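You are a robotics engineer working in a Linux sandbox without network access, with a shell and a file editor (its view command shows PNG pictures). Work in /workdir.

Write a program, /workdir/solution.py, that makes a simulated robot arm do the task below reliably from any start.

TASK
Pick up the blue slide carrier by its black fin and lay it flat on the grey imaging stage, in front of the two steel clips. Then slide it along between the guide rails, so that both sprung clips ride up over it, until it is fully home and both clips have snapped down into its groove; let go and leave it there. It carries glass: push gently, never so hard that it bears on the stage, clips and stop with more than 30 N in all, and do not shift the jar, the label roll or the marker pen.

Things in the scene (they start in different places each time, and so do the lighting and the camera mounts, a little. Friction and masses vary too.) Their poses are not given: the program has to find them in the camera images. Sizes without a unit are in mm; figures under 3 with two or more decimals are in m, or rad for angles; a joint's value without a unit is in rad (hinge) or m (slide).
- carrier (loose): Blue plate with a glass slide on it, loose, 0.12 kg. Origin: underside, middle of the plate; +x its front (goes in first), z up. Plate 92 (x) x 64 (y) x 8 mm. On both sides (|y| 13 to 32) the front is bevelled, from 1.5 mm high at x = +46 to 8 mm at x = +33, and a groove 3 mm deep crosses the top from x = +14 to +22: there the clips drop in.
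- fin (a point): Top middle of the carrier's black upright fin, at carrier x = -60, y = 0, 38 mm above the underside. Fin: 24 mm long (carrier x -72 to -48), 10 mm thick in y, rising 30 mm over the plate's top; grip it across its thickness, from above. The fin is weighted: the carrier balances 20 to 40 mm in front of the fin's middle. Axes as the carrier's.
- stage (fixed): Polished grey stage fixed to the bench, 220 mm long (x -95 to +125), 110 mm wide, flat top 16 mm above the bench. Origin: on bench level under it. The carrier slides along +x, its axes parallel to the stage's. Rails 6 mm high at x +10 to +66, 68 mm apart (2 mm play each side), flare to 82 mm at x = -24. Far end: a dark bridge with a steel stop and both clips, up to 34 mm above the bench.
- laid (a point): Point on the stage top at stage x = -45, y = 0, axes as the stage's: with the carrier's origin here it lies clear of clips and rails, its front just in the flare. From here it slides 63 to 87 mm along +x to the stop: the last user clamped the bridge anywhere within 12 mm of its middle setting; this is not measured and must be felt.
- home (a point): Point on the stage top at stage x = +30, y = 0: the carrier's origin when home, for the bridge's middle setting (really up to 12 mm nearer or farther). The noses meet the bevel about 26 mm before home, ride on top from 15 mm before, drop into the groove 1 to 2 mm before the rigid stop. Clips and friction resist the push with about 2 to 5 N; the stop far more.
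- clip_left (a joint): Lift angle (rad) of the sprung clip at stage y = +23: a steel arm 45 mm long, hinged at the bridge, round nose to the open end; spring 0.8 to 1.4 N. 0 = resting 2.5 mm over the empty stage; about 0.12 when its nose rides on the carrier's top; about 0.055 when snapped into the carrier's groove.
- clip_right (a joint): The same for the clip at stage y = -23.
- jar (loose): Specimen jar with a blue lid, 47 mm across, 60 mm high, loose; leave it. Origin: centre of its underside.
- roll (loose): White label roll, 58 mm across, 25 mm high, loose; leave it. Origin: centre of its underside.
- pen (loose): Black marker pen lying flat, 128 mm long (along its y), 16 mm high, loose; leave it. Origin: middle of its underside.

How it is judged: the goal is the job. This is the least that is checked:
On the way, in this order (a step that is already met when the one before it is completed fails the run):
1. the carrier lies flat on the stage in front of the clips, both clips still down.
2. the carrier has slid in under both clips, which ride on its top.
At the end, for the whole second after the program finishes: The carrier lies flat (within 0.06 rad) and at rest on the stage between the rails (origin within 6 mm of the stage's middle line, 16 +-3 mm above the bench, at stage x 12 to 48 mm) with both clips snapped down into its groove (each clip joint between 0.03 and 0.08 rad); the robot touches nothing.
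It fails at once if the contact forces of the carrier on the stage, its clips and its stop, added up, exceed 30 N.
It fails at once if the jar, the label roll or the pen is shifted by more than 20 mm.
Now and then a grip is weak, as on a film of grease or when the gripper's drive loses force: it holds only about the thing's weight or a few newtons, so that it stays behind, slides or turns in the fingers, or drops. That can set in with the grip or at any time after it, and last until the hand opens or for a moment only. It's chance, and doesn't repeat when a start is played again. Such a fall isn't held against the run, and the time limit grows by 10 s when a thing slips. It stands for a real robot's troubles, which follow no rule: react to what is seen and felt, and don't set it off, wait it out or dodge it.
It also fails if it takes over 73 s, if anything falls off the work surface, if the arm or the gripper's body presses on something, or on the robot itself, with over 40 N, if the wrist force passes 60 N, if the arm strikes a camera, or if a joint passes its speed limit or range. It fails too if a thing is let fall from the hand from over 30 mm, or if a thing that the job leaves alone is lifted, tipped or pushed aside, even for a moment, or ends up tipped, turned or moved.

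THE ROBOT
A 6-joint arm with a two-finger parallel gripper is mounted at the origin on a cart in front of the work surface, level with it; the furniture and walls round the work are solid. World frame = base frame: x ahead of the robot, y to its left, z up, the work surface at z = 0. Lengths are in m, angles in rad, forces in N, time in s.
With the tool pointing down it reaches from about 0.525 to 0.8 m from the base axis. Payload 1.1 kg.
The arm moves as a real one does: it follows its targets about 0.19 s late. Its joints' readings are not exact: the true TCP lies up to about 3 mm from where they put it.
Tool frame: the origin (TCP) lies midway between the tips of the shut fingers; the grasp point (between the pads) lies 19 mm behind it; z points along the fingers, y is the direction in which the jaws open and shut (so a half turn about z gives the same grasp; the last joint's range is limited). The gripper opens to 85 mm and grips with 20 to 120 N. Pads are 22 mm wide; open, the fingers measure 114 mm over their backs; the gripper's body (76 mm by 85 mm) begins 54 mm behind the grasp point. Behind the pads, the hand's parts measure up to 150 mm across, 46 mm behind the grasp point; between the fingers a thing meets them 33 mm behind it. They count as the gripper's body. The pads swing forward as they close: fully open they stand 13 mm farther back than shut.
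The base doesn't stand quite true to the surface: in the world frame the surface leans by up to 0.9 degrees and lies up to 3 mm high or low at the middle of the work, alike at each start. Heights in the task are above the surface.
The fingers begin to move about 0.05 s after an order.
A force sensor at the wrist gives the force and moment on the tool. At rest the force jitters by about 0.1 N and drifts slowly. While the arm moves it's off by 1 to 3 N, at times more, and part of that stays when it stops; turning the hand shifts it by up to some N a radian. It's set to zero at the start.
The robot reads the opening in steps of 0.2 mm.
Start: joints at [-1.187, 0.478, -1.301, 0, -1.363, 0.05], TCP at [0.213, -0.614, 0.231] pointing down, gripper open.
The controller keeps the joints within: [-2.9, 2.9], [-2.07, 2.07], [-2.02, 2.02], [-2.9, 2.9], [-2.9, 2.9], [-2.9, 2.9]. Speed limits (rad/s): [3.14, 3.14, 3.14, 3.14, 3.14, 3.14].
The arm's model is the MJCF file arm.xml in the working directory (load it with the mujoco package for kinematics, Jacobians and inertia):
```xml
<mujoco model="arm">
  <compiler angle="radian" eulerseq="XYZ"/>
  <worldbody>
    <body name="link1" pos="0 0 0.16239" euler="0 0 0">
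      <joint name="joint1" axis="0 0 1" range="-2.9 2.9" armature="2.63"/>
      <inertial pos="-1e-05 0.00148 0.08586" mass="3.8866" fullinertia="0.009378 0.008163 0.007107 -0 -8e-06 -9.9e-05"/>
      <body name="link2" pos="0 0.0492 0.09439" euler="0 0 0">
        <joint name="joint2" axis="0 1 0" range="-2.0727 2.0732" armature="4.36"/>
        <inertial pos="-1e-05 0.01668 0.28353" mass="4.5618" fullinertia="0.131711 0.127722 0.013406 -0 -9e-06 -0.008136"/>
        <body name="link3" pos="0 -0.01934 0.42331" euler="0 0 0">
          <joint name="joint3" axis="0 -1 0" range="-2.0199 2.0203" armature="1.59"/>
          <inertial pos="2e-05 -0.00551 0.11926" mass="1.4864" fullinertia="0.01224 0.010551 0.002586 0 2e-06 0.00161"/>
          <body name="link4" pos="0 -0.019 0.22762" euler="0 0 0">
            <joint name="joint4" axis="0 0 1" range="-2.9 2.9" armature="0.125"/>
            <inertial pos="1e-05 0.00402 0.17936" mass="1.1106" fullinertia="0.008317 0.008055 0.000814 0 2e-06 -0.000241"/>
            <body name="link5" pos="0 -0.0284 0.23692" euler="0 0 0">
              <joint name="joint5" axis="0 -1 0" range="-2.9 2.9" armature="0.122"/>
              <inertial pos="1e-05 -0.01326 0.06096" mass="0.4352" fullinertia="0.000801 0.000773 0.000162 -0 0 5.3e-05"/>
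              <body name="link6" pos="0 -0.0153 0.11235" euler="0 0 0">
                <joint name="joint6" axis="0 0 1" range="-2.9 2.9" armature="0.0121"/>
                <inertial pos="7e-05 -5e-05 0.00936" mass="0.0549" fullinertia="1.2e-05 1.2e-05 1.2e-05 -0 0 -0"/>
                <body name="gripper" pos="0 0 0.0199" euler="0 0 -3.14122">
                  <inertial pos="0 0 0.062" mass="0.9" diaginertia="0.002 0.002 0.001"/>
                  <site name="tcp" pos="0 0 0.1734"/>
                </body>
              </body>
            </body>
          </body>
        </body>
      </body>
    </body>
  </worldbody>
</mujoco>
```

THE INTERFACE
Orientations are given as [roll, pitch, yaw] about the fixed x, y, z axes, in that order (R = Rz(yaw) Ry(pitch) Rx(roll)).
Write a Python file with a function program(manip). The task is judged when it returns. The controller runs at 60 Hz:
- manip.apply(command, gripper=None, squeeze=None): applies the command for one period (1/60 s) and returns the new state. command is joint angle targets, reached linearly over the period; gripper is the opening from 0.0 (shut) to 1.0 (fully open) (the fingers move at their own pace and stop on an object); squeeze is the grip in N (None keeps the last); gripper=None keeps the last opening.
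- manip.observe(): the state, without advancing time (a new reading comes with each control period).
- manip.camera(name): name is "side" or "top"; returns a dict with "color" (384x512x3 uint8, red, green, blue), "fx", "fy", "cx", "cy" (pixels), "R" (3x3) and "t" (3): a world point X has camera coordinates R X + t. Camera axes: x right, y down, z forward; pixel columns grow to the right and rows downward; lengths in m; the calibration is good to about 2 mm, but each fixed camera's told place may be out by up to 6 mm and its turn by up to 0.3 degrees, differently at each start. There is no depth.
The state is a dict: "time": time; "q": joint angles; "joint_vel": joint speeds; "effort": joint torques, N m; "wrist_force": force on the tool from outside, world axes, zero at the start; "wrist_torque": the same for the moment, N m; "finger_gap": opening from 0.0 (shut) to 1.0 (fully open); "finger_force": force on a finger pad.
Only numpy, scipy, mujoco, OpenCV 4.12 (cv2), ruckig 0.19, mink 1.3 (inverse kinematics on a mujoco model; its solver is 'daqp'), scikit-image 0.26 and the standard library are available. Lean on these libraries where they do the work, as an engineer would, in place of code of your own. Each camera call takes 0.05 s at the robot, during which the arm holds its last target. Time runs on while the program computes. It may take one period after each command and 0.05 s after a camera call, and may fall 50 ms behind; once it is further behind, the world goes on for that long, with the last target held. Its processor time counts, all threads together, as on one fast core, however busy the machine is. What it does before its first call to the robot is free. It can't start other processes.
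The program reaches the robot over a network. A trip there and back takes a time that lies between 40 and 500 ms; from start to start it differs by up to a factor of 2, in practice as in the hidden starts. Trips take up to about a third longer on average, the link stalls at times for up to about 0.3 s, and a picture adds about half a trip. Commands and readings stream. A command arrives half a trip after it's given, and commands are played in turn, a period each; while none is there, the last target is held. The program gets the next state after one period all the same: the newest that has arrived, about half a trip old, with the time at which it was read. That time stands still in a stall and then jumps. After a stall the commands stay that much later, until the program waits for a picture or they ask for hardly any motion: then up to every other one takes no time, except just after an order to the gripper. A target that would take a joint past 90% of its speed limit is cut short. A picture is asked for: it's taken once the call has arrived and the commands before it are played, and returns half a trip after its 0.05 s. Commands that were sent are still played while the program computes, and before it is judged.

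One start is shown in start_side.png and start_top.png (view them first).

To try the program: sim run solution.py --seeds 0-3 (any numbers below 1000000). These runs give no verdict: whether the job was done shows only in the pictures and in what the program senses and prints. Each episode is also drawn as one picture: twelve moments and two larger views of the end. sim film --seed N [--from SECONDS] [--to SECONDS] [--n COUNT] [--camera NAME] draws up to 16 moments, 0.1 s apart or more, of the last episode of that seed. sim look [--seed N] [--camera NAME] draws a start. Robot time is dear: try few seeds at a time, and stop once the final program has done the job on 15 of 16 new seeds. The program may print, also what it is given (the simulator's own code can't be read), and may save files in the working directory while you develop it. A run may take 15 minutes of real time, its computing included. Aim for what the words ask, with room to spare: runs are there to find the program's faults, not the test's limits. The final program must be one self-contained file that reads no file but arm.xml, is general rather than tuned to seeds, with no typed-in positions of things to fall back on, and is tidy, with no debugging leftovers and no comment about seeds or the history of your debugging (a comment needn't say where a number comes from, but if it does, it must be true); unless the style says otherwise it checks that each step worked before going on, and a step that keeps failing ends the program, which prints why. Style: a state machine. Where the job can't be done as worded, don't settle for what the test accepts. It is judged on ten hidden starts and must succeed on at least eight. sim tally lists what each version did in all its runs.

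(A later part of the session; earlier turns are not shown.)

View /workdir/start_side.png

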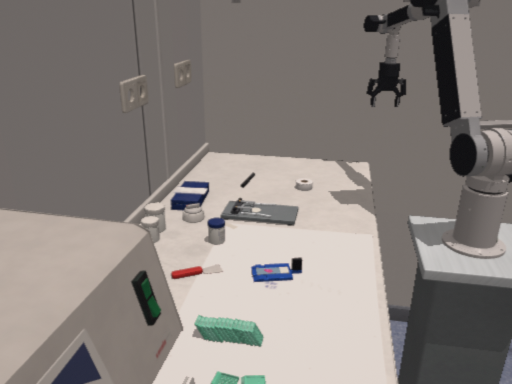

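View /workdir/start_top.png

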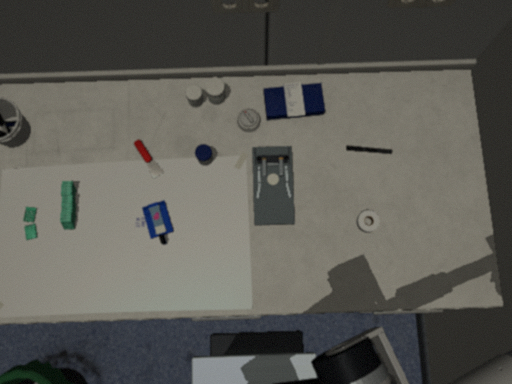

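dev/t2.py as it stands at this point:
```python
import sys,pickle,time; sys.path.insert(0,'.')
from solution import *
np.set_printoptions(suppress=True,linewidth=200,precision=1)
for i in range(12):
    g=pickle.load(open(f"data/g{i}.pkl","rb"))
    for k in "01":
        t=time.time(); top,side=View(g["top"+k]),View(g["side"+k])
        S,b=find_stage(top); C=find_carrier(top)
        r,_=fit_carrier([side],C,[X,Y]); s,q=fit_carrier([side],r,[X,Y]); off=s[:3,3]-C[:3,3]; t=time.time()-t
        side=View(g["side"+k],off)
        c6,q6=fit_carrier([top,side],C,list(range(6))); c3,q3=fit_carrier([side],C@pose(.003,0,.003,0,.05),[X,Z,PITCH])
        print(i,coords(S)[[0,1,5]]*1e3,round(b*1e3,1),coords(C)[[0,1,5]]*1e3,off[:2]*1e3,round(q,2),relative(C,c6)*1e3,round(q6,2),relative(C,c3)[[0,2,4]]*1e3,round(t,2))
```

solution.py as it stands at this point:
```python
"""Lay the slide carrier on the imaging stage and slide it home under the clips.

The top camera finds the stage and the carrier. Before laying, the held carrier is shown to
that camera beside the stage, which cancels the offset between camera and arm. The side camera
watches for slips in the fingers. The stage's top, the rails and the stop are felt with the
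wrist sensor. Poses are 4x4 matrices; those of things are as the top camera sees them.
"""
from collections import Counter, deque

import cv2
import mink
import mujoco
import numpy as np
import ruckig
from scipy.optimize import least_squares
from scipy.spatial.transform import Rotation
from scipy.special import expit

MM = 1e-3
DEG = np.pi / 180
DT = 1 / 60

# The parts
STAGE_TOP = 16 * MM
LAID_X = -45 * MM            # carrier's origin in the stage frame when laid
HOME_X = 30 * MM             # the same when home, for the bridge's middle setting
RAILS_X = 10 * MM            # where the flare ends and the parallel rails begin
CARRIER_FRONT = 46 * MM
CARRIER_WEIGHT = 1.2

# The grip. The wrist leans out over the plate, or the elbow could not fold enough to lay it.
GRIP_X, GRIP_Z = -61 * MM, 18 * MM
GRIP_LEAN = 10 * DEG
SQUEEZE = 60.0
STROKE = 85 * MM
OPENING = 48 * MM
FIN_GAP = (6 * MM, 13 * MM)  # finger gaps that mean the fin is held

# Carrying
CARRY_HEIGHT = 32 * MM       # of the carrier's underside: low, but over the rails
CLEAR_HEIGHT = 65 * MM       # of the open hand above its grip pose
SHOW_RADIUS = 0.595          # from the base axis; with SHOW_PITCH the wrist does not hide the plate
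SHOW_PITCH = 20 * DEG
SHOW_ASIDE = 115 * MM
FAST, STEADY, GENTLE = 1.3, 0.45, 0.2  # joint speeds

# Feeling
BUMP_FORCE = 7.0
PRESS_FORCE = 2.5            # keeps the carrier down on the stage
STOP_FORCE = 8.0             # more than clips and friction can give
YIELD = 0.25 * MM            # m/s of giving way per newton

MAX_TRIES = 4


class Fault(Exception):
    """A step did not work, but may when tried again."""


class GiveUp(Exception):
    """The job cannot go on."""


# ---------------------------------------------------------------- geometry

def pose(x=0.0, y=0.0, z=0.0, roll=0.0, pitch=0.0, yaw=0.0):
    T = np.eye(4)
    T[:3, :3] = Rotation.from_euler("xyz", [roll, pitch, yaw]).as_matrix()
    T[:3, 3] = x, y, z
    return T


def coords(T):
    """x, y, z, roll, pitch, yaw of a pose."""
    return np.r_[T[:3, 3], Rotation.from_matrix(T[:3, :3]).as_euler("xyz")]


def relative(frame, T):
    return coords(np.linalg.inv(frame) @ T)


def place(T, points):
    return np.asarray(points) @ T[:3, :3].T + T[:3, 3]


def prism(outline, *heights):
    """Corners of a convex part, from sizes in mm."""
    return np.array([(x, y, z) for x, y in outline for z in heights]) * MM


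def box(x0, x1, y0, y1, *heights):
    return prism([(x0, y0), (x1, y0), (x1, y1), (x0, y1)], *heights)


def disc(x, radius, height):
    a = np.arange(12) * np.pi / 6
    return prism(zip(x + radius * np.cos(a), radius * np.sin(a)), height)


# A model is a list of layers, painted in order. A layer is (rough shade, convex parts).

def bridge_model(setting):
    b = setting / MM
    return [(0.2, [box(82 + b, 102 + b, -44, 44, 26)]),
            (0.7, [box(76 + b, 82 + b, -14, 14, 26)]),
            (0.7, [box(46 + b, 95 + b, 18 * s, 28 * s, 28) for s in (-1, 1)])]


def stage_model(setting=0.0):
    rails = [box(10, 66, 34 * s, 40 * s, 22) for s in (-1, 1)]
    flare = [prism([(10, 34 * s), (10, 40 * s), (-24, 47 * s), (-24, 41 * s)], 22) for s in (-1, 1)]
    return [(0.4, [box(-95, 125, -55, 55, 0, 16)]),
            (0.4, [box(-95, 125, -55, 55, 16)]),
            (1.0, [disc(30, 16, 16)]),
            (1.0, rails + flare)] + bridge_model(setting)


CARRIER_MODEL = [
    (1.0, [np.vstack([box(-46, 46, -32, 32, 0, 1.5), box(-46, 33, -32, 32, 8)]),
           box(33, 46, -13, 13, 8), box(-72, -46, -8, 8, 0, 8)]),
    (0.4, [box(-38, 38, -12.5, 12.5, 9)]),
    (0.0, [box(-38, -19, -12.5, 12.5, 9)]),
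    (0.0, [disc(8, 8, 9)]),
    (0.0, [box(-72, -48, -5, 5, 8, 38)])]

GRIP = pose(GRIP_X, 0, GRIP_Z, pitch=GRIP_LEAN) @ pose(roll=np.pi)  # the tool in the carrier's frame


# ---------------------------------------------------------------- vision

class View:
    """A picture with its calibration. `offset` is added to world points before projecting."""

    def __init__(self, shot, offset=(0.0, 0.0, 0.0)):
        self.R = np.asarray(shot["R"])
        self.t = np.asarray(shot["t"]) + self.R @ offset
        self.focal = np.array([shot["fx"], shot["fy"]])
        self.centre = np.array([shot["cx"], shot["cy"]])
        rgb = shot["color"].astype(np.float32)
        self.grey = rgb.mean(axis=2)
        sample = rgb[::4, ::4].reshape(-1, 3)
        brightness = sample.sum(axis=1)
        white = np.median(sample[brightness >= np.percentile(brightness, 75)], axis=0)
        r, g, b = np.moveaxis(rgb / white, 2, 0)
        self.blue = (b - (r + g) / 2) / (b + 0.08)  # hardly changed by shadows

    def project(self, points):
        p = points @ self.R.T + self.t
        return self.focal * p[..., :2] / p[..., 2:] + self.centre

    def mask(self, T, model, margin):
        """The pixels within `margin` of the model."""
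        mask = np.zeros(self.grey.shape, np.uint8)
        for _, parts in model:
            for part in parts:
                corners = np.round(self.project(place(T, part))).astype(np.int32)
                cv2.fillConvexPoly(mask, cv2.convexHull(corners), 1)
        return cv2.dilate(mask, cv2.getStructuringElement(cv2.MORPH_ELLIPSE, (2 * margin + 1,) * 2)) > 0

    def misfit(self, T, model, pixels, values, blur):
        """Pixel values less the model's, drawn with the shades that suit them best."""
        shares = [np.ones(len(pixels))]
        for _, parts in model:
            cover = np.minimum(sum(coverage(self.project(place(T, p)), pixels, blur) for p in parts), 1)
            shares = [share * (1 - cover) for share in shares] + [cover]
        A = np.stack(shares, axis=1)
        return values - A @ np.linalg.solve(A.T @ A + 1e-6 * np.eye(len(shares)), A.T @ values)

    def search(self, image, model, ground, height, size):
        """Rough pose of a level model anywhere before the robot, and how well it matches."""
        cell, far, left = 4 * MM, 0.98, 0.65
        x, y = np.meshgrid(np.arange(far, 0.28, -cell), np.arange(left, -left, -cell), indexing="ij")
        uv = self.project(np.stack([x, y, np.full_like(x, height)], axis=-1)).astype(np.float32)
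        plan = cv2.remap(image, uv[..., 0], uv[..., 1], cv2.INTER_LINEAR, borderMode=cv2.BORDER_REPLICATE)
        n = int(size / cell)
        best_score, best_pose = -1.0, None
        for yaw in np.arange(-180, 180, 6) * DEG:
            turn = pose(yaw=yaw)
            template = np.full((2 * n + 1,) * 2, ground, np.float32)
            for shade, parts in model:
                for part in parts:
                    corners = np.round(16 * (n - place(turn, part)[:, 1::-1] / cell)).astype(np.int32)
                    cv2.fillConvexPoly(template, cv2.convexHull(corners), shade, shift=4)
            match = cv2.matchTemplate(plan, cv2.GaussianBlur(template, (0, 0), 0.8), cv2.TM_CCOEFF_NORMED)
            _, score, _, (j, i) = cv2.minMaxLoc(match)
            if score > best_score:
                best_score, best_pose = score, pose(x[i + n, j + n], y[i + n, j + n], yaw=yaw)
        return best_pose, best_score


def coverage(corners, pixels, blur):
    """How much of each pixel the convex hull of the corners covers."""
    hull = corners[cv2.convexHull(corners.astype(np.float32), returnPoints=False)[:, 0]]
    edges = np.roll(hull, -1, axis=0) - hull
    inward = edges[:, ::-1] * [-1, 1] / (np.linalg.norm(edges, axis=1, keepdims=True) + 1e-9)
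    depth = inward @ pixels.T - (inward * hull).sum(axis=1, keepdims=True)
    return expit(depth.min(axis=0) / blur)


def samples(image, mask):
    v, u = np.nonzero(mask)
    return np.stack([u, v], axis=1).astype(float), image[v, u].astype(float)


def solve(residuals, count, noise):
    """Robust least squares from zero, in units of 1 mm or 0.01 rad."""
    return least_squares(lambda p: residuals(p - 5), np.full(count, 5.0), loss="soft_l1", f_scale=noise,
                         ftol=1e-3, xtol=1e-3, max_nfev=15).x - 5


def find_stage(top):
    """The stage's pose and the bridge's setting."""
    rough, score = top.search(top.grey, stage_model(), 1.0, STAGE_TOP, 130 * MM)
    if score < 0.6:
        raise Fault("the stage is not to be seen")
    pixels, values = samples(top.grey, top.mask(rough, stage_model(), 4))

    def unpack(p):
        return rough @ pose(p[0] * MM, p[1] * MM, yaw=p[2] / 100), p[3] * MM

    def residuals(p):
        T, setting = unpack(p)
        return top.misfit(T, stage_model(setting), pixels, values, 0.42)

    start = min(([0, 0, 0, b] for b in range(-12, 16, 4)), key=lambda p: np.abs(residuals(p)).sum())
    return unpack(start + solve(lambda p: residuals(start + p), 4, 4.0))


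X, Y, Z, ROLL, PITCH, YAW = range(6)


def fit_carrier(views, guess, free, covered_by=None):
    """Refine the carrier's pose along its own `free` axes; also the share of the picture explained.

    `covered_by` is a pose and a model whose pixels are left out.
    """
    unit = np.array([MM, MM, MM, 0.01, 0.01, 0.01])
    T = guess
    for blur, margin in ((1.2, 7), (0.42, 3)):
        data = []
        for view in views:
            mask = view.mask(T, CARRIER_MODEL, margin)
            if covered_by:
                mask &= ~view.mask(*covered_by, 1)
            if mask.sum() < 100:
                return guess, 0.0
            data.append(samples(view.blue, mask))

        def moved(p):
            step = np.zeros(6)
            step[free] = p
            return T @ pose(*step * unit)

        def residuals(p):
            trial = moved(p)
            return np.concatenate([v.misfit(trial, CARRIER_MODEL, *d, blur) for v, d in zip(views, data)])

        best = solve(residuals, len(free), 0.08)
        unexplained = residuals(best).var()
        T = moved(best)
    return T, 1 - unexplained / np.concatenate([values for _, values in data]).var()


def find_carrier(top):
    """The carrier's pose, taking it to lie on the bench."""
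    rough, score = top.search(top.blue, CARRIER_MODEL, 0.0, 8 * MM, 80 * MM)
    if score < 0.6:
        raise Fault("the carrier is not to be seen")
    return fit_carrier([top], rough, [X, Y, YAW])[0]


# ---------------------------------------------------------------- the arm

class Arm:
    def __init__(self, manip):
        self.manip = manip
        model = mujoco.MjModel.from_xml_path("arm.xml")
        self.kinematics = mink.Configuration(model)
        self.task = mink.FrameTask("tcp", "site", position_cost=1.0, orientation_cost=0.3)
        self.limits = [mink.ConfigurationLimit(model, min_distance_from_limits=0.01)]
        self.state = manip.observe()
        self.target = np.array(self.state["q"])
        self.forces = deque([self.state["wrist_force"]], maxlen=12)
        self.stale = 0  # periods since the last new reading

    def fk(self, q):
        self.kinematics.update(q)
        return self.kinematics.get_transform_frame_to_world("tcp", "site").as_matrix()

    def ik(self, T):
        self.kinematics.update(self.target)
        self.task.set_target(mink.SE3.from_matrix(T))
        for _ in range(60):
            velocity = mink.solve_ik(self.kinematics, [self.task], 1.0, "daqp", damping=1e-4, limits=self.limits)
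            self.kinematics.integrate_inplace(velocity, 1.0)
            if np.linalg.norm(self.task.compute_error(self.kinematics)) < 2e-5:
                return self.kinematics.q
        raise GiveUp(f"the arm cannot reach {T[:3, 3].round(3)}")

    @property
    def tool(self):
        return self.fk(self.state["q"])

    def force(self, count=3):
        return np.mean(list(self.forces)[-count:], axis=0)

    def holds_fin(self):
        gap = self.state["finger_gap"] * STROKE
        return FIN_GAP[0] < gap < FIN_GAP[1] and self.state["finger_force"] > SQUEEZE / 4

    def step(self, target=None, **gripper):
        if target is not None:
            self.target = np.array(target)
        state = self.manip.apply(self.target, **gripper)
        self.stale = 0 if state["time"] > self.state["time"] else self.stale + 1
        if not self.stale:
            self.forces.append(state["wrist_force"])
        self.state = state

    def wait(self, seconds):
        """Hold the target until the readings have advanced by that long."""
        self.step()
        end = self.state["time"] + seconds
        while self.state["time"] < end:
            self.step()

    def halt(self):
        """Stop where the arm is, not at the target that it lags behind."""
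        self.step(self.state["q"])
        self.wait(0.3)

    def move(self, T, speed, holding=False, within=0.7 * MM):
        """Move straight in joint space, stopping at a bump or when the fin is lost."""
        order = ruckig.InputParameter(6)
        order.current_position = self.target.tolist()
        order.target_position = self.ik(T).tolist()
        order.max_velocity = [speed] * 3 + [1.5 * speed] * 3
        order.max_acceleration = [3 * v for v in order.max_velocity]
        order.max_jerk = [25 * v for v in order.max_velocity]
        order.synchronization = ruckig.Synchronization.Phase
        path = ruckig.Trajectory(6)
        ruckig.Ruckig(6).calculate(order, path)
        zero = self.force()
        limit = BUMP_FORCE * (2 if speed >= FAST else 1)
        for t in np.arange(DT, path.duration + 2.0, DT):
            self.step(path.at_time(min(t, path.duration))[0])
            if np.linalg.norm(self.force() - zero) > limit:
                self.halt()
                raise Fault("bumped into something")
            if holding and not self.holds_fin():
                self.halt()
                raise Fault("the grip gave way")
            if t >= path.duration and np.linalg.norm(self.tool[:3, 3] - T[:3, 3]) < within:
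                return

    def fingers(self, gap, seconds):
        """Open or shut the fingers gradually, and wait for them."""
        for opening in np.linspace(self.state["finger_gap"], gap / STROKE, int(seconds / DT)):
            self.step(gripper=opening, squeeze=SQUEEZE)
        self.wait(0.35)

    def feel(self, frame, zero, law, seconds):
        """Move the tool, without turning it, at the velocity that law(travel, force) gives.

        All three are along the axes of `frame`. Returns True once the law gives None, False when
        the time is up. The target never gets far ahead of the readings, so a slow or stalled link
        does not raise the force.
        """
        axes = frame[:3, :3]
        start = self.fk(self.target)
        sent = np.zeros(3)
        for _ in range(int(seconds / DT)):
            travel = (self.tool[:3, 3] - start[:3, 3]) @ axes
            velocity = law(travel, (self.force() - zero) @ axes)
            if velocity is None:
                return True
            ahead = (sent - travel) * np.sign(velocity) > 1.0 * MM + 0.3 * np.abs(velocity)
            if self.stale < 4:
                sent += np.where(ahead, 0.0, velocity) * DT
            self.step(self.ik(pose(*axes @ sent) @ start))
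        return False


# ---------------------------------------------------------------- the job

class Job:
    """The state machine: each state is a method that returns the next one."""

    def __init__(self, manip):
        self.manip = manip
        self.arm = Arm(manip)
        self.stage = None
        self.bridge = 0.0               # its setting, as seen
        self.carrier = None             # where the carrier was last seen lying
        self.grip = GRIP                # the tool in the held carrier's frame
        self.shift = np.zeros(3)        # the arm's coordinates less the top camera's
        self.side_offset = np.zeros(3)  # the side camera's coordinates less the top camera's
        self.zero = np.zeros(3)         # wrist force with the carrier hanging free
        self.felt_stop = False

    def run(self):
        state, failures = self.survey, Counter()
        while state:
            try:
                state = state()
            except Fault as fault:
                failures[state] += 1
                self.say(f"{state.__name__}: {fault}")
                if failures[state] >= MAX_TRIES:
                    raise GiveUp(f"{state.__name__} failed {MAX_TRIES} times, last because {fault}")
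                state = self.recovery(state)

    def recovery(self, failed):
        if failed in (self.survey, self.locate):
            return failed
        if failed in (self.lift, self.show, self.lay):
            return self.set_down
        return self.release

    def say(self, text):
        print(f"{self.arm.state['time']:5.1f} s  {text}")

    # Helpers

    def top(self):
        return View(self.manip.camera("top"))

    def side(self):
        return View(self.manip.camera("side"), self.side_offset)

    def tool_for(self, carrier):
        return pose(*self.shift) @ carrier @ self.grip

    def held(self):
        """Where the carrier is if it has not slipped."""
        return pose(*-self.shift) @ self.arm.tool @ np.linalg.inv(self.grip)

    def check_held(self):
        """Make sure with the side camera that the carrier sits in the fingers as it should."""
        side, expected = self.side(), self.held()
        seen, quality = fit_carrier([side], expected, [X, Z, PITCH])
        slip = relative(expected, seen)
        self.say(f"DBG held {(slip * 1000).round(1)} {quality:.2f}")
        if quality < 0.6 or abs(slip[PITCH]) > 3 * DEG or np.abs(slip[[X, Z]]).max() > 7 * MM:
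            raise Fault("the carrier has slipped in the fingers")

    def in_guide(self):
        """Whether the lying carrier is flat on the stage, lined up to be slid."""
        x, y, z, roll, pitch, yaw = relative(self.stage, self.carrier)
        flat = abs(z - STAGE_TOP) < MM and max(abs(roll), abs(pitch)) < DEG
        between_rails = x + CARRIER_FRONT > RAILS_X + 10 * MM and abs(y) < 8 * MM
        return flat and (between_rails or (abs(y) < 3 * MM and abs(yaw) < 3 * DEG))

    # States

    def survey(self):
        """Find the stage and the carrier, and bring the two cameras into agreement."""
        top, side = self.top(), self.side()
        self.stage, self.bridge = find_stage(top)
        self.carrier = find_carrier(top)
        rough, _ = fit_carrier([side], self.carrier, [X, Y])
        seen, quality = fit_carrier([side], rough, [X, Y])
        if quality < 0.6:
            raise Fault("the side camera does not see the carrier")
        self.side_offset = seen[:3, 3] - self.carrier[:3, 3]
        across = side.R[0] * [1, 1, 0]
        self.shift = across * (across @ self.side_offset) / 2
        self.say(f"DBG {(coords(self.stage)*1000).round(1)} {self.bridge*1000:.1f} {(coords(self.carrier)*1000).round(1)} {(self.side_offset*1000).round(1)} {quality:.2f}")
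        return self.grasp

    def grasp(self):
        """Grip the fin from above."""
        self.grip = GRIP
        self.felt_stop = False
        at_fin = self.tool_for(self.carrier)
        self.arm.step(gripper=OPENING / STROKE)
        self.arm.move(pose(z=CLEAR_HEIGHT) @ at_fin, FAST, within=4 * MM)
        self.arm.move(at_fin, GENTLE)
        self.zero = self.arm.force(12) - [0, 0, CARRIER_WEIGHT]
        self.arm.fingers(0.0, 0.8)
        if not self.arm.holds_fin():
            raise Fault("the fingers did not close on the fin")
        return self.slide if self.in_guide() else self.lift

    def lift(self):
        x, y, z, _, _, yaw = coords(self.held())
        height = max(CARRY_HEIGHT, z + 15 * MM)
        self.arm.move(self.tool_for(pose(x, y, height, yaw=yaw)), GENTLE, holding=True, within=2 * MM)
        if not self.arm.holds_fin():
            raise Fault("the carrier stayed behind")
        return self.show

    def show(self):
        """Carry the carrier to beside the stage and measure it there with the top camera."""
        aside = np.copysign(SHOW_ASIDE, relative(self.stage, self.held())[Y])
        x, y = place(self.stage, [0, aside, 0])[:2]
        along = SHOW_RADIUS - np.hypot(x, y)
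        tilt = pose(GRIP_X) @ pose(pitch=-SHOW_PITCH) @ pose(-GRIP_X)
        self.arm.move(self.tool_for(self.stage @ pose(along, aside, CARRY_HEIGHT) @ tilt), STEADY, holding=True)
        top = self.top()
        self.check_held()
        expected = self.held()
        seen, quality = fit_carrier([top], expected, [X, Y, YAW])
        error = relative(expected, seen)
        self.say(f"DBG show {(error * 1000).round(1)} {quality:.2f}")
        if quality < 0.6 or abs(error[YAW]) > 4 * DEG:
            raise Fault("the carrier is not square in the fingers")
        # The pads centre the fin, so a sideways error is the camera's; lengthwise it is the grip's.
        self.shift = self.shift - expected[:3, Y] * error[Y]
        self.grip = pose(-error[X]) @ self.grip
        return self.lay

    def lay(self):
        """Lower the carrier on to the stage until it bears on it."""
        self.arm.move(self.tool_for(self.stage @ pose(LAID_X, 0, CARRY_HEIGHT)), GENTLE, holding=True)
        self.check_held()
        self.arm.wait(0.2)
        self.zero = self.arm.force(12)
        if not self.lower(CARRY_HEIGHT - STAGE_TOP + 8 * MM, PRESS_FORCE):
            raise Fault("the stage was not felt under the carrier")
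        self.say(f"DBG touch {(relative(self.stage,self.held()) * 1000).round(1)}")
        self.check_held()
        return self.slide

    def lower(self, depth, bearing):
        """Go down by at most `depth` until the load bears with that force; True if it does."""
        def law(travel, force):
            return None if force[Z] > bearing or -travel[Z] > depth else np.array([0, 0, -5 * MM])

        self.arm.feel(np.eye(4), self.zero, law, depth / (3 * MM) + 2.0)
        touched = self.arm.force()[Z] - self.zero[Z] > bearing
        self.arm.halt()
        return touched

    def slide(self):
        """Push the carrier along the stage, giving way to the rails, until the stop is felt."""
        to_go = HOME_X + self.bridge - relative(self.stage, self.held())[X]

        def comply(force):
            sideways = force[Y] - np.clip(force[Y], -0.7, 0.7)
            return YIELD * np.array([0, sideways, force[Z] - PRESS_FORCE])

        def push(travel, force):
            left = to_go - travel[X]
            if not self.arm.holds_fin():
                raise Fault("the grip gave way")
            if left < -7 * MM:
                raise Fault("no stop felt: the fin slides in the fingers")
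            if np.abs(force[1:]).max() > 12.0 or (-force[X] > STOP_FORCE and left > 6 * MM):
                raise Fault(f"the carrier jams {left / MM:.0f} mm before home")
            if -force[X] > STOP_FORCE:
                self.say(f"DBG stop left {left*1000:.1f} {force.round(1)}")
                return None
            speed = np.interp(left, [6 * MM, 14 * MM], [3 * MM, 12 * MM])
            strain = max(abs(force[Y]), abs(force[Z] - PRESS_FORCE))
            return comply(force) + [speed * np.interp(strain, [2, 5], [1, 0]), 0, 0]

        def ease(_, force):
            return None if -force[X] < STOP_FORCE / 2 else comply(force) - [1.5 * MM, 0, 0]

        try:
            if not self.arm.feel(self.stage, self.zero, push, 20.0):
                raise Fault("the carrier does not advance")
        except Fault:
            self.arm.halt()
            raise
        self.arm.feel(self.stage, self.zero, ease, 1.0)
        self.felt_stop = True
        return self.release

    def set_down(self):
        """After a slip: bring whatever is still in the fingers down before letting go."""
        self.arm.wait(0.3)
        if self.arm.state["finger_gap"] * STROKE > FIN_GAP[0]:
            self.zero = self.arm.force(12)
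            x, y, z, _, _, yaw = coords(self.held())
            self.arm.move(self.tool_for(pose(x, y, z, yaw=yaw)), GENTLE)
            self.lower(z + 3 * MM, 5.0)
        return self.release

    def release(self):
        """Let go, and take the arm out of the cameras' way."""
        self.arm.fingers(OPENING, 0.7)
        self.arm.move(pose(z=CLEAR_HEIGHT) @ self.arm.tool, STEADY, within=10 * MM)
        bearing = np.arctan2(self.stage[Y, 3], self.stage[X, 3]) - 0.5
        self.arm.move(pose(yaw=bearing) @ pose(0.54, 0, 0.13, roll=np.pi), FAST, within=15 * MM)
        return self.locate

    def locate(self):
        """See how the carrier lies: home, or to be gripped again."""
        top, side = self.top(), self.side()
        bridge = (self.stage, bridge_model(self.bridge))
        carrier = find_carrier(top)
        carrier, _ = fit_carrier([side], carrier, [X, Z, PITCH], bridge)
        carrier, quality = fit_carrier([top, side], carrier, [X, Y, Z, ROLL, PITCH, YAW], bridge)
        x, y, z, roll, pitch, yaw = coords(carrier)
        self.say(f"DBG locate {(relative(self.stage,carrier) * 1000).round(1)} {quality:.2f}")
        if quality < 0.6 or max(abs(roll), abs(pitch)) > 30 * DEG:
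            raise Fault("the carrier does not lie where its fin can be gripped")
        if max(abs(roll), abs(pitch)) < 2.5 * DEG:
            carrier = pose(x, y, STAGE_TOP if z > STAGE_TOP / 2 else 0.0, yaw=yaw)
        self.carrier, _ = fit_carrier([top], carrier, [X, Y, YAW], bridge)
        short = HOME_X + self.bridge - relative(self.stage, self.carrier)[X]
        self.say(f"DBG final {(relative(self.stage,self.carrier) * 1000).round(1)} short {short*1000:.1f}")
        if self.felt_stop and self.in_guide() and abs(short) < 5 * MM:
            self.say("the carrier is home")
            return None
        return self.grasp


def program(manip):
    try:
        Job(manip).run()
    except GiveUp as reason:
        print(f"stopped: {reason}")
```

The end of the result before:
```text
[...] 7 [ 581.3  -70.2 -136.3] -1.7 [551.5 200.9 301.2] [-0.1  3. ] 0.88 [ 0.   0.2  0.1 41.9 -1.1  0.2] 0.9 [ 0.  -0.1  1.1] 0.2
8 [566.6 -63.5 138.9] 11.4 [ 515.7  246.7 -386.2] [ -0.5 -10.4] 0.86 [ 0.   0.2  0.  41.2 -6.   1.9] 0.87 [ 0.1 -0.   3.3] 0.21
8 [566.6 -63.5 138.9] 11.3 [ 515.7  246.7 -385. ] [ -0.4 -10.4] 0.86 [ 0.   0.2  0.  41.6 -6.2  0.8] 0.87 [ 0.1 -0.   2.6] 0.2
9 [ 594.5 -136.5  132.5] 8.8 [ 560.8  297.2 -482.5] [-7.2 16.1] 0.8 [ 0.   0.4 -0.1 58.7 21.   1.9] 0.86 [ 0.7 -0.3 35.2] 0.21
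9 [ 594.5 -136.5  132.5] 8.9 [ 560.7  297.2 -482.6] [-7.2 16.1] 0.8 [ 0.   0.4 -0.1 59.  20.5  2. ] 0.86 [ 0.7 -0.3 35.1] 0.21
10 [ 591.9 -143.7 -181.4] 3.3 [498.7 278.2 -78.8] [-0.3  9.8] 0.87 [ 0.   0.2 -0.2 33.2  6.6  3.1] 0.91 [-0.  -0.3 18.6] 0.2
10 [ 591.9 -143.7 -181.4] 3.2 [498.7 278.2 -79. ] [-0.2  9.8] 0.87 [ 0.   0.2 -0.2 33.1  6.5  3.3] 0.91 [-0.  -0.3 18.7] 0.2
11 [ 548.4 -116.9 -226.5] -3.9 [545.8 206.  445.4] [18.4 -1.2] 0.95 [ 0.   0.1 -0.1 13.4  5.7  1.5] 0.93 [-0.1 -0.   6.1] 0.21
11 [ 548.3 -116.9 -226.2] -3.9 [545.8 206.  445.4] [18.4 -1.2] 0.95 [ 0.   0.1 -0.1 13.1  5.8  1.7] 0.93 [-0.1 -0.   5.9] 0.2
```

```bash
cd /workdir; cat > dev/t3.py <<'E'
import sys,pickle,time; sys.path.insert(0,'.')
from solution import *
rows=[]
for i in (0,4,9,11):
    g=pickle.load(open(f"data/g{i}.pkl","rb"))
    top,side=View(g["top0"]),View(g["side0"]); C=find_carrier(top)
    r,_=fit_carrier([side],C,[X,Y]); s,q=fit_carrier([side],r,[X,Y]); row=[]
    for v,T,c in((top,C,g["top0"]),(side,s,g["side0"])):
        px,val=samples(v.blue,v.mask(T,CARRIER_MODEL,4)); r=v.misfit(T,CARRIER_MODEL,px,val,.42)
        im=np.zeros_like(v.blue); im[px[:,1].astype(int),px[:,0].astype(int)]=r
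        u,w=v.project(place(T,[-.012,0,.01])).astype(int); sl=np.s_[w-27:w+27,u-30:u+30]
        row+=[c["color"][sl][...,::-1],np.dstack([(v.blue[sl]*300+30).clip(0,255)]*3),np.dstack([(im[sl]*400+128).clip(0,255)]*3)]
    rows.append(np.hstack(row))
cv2.imwrite("pics/r.png",cv2.resize(np.vstack(rows).astype('u1'),None,fx=5,fy=5,interpolation=0))
E
python3 dev/t3.py
```

View /workdir/pics/r.png

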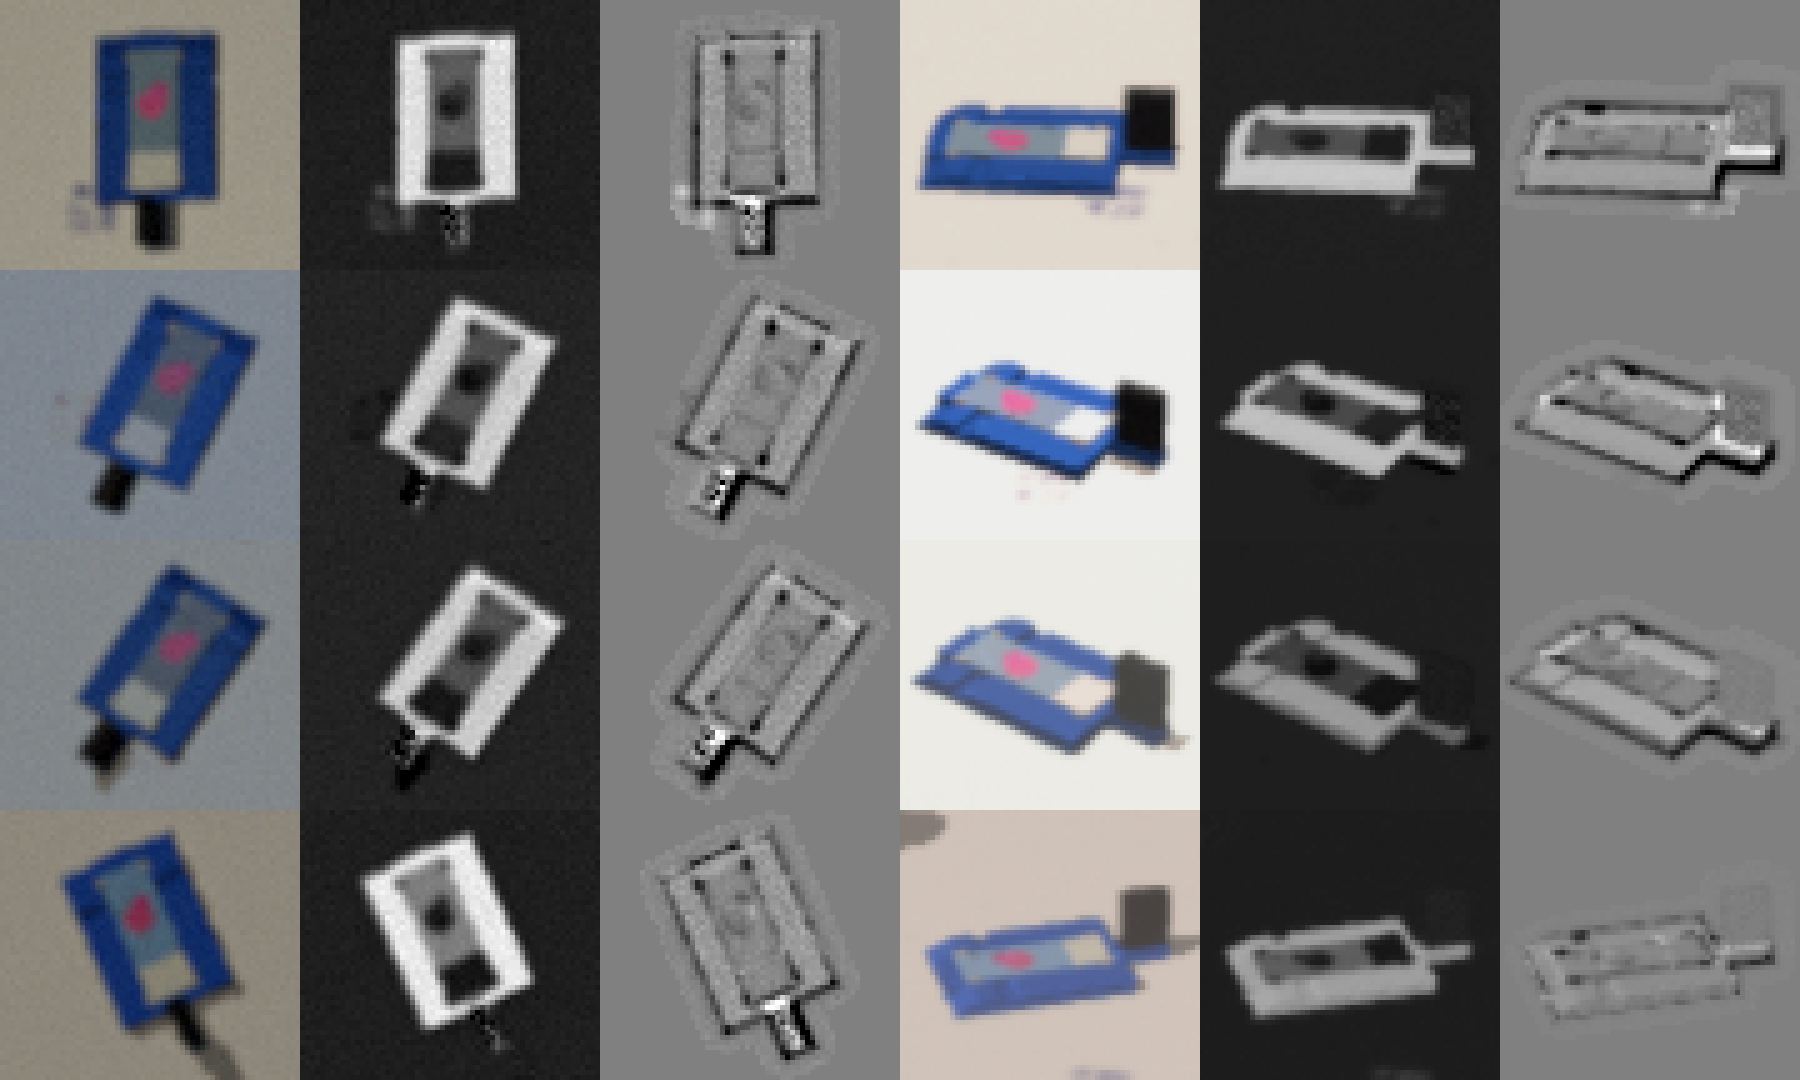

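```bash
cd /workdir; python3 - <<'E'
s=open('solution.py').read()
def rep(a,b):
    global s
    assert a in s,a
    s=s.replace(a,b)
rep('''    (1.0, [np.vstack([box(-46, 46, -32, 32, 0, 1.5), box(-46, 33, -32, 32, 8)]),
           box(33, 46, -13, 13, 8), box(-72, -46, -8, 8, 0, 8)]),''','''    (1.0, [np.vstack([box(-46, 46, -32, 32, 0, 1.5), box(-46, 39, -32, 32, 5)]),
           np.vstack([box(22, 46, -32, 32, 0, 1.5), box(22, 33, -32, 32, 8)]),
           box(-46, 14, -32, 32, 0, 8), box(0, 46, -13, 13, 0, 8), box(-72, -30, -5, 5, 0, 8)]),''')
rep('''pixels, values, blur):
        """Pixel values less the model's, drawn with the shades that suit them best."""
        shares = [np.ones(len(pixels))]
        for _, parts in model:
            cover = np.minimum(sum(coverage(self.project(place(T, p)), pixels, blur) for p in parts), 1)
''','''pixels, values, blur, bleed=0.0):
        """Pixel values less the model's, drawn with the shades that suit them best.

        The first layer's neighbours, outside and inside, bleed that many pixels into it.
        """
        shares = [np.ones(len(pixels))]
        for index, (_, parts) in enumerate(model):
            inside = np.max([depth_in(self.project(place(T, part)), pixels) for part in parts], axis=0)
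            cover = expit((inside + (bleed if index else -bleed)) / blur)
''')
rep('''def coverage(corners, pixels, blur):
    """How much of each pixel the convex hull of the corners covers."""''','''def depth_in(corners, pixels):
    """How far each pixel lies inside the convex hull of the corners."""''')
rep('''    depth = inward @ pixels.T - (inward * hull).sum(axis=1, keepdims=True)
    return expit(depth.min(axis=0) / blur)''','''    return (inward @ pixels.T - (inward * hull).sum(axis=1, keepdims=True)).min(axis=0)''')
rep("step[free] = p\n","step[free] = p[:len(free)]\n")
rep('''            return np.concatenate([v.misfit(trial, CARRIER_MODEL, *d, blur) for v, d in zip(views, data)])''','''            return np.concatenate([view.misfit(trial, CARRIER_MODEL, *seen, blur, 0.6 * np.tanh(bleed))
                                   for view, seen, bleed in zip(views, data, p[len(free):])])''')
rep("solve(residuals, len(free), 0.08)","solve(residuals, len(free) + len(views), 0.06)")
rep("(0.42, 3)","(0.35, 3)")
rep("(b + 0.08)","(b + 0.2)")
rep("rough, _ = fit_carrier([side], self.carrier, [X, Y])","rough, _ = fit_carrier([side], self.carrier, [X, Y])")
open('solution.py','w').write(s)
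E
OMP_NUM_THREADS=1 python3 dev/t2.py
```

```text
0 [ 582.7 -140.7 -245. ] 10.5 [558.1 266.5  42.7] [-8.4 15.3] 0.93 [-0.   0.1 -0.1 23.7  4.5  2.3] 0.95 [-0.  -0.1  6.7] 0.25
0 [ 582.7 -140.7 -244.6] 10.5 [558.2 266.5  42.3] [-8.4 15.3] 0.93 [-0.   0.1 -0.1 24.2  4.9  2.4] 0.95 [-0.  -0.1  6.8] 0.24
1 [569.4 -57.2 217.6] -1.9 [514.8 297.8  46.4] [ 3.1 -6.6] 0.95 [ 0.   0.1  0.  14.8 -5.3  1.7] 0.96 [-0.  0. -2.] 0.23
1 [569.4 -57.2 217.2] -1.9 [514.8 297.8  47. ] [ 3.1 -6.6] 0.95 [-0.   0.1  0.  14.7 -5.5  1.2] 0.96 [-0.   0.  -2.6] 0.23
2 [ 569.9 -137.8 -198.1] 5.4 [ 545.7  222.6 -227.9] [-0.5 14.7] 0.93 [-0.   0.1 -0.  23.1 -2.6  3.2] 0.95 [ 0.  -0.  -1.2] 0.24
2 [ 570.  -137.8 -197.8] 5.2 [ 545.7  222.6 -227.3] [-0.5 14.7] 0.93 [-0.   0.1 -0.  23.1 -3.   2.9] 0.95 [ 0.  -0.  -1.6] 0.24
3 [ 558.1 -148.6   40.6] -6.9 [519.5 247.8 236.2] [0.9 0.4] 0.95 [-0.   0.1  0.  14.6 -1.2  0.8] 0.96 [-0. -0. -1.] 0.25
3 [ 558.1 -148.6   40.9] -6.9 [519.5 247.8 236.1] [0.9 0.4] 0.95 [-0.   0.1  0.  14.6 -1.3  0.8] 0.96 [-0. -0. -1.] 0.24
4 [ 584.2  -80.7 -114.8] -8.3 [ 515.8  244.1 -455.8] [0.3 2.1] 0.91 [-0.   0.2 -0.1 24.   3.2  5.8] 0.94 [ 0.  -0.1  7.1] 0.24
4 [ 584.2  -80.7 -114.8] -8.4 [ 515.8  244.1 -455.1] [0.3 2.1] 0.91 [-0.   0.2 -0.1 24.1  3.3  5.5] 0.94 [ 0.  -0.1  7. ] 0.24
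5 [ 584.4 -112.  -216.1] 5.2 [511.3 288.  369.1] [5.3 6.8] 0.93 [ 0.   0.1 -0.  20.1 -3.1  1.9] 0.95 [-0.  -0.   1.2] 0.24
5 [ 584.3 -112.  -216.1] 5.2 [511.3 288.  369. ] [5.3 6.8] 0.93 [ 0.   0.1 -0.  19.9 -3.3  2.1] 0.95 [-0.  -0.   1.4] 0.24
6 [ 576.6 -133.9  -62.2] 14.8 [533.9 272.6 183.1] [-0.7  5.6] 0.95 [ 0.   0.1  0.  12.  -3.6  0.4] 0.95 [ 0.   0.  -2.7] 0.23
6 [ 576.6 -133.9  -61.8] 14.7 [533.9 272.6 183.6] [-0.7  5.6] 0.95 [ 0.   0.   0.  12.  -4.   0.3] 0.95 [ 0.  0. -3.] 0.24
7 [ 581.4  -70.2 -135.9] -1.7 [552.3 201.2 302.1] [0.  2.4] 0.94 [-0.   0.1 -0.1 17.2 -2.8  2.1] 0.95 [-0.  -0.   0.9] 0.24
7 [ 581.3  -70.2 -136.2] -1.7 [552.3 201.2 301.7] [0.  2.4] 0.94 [-0.   0.1 -0.1 17.3 -2.3  2.3] 0.95 [-0.  -0.   1.3] 0.23
8 [566.6 -63.5 138.9] 11.4 [ 516.5  246.5 -389.9] [ -1.1 -10.5] 0.92 [  0.    0.1   0.   13.8 -13.2   0.9] 0.94 [ 0.1  0.1 -8.3] 0.24
8 [566.6 -63.4 138.9] 11.3 [ 516.5  246.5 -390.4] [ -1.  -10.5] 0.92 [  0.    0.1   0.1  14.6 -14.1   1.4] 0.94 [ 0.1  0.1 -8.2] 0.23
9 [ 594.5 -136.5  132.5] 8.8 [ 561.3  296.9 -476.2] [-7.2 15.8] 0.9 [ 0.   0.2 -0.1 28.   2.6  4.9] 0.94 [ 0.2 -0.1 12.4] 0.24
9 [ 594.5 -136.5  132.5] 8.8 [ 561.3  296.9 -476.2] [-7.2 15.8] 0.9 [ 0.   0.2 -0.1 28.5  1.9  4.6] 0.94 [ 0.2 -0.1 12.2] 0.24
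10 [ 591.9 -143.7 -181.4] 3.3 [499.5 278.2 -71. ] [-0.9 10.1] 0.91 [ 0.   0.1  0.1 19.7 -9.4 -0.3] 0.95 [ 0.  -0.  -0.4] 0.22
10 [ 591.9 -143.7 -181.3] 3.2 [499.5 278.2 -71.1] [-0.9 10.1] 0.91 [ 0.   0.1  0.1 19.8 -9.7 -0.3] 0.95 [ 0.  -0.  -0.7] 0.23
11 [ 548.4 -116.9 -226.3] -3.9 [546.1 206.1 449.1] [18.  -1.1] 0.97 [ 0.   0.   0.   3.2 -5.2  1.8] 0.97 [0.  0.  0.2] 0.24
11 [ 548.3 -116.9 -226. ] -3.9 [546.1 206.1 449.1] [18.  -1.1] 0.97 [ 0.   0.   0.   3.3 -5.   1.7] 0.97 [ 0.   0.  -0.1] 0.22
```

```bash
cd /workdir; python3 - <<'E'
s=open('solution.py').read()
def rep(a,b):
    global s
    assert a in s,a
    s=s.replace(a,b)
a=s.index("    pixels, values = samples(top.grey, top.mask(rough"); b=s.index("X, Y, Z, ROLL")
s=s[:a]+'''    pixels, values = samples(top.grey, top.mask(rough, stage_model(), 5))
    outline = box(-95, 125, -55, 55, 0)

    def unpack(p):
        return rough @ pose(p[0] * MM, p[1] * MM, yaw=p[2] / 100), p[3] * MM

    def residuals(p):
        T, setting = unpack(p)
        shadow = np.vstack([outline, outline + np.r_[np.clip(p[4:], -20, 20) * MM, 0]])
        return top.misfit(T, [(0.5, [shadow])] + stage_model(setting), pixels, values, 0.42)

    def refine(start):
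        return start + solve(lambda p: residuals(start + p), 6, 4.0)

    def cost(p):
        return np.abs(residuals(p)).sum()

    best = refine(min(([0, 0, 0, setting, 0, 0] for setting in range(-12, 16, 4)), key=cost))
    shadows = (-10, -5, 1, 5, 10)
    return unpack(refine(min((np.r_[best[:4], x, y] for x in shadows for y in shadows), key=cost)))


'''+s[b:]
open('solution.py','w').write(s)
E
cat > dev/t4.py <<'E'
import sys,pickle,time; sys.path.insert(0,'.')
from solution import *
np.set_printoptions(suppress=True,linewidth=200,precision=1)
for i in range(12):
    g=pickle.load(open(f"data/g{i}.pkl","rb"))
    for k in "01":
        t=time.time(); top=View(g["top"+k]); S,b=find_stage(top); t=time.time()-t
        px,val=samples(top.grey,top.mask(S,[(0,[box(-40,60,-44,44,16)])],0))
        p=solve(lambda p: top.misfit(S@pose(p[0]*MM,p[1]*MM,yaw=p[2]/100),stage_model(b),px,val,.42),3,4.)
        print(i,coords(S)[[0,1,5]]*1e3,round(b*1e3,1),p,round(t,2))
E
OMP_NUM_THREADS=1 python3 dev/t4.py
```

```text
0 [ 583.  -140.6 -245.4] 10.3 [ 1.   0.5 -0.7] 0.19
0 [ 583.  -140.6 -245.1] 10.3 [ 1.   0.6 -0.8] 0.18
1 [569.7 -57.7 218.3] -2.1 [ 1.3 -0.8  0.2] 0.23
1 [569.8 -57.8 218.3] -2.1 [ 1.3 -0.8  0.2] 0.24
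2 [ 570.1 -136.  -206.7] 5.4 [ 0.6  0.7 -0.2] 0.2
2 [ 570.1 -136.1 -206.6] 5.3 [ 0.6  0.8 -0.2] 0.2
3 [ 558.3 -148.6   41.1] -7.1 [ 0.5 -0.1 -0.7] 0.19
3 [ 558.3 -148.7   41.4] -7.1 [ 0.5 -0.1 -0.6] 0.19
4 [ 584.2  -80.9 -113.8] -8.3 [ 1.1 -0.4 -0.3] 0.18
4 [ 584.2  -80.9 -113.8] -8.4 [ 1.1 -0.4 -0.4] 0.18
5 [ 584.6 -112.  -216.3] 4.9 [1.2 0.1 0. ] 0.19
5 [ 584.6 -111.9 -216.5] 4.9 [ 1.3 -0.  -0.1] 0.21
6 [ 577.2 -134.1  -61.4] 14.2 [ 1.2 -0.1  0.1] 0.22
6 [ 577.2 -134.1  -60.9] 14.2 [ 1.3 -0.1  0. ] 0.23
7 [ 581.4  -70.3 -135.9] -1.8 [ 0.9 -0.1 -0.2] 0.19
7 [ 581.5  -70.3 -136.3] -1.8 [ 0.9 -0.1 -0.2] 0.21
8 [566.7 -63.5 139.1] 11.3 [ 1.  -0.2  0.5] 0.18
8 [566.7 -63.4 139. ] 11.2 [ 1.1 -0.2  0.5] 0.19
9 [ 595.7 -136.6  132.8] 7.8 [ 1.4 -0.3  0.2] 0.26
9 [ 595.6 -136.6  132.8] 7.9 [ 1.4 -0.3  0.4] 0.25
10 [ 591.9 -144.3 -178.6] 3.2 [ 1.  -0.5  0.1] 0.21
10 [ 591.9 -144.3 -178.6] 3.1 [ 0.9 -0.5  0.1] 0.22
11 [ 550.1 -116.  -232.8] -5.3 [ 1.5  1.2 -1.4] 0.19
11 [ 550.1 -116.  -233.4] -5.4 [ 1.5  1.2 -1.2] 0.19
```

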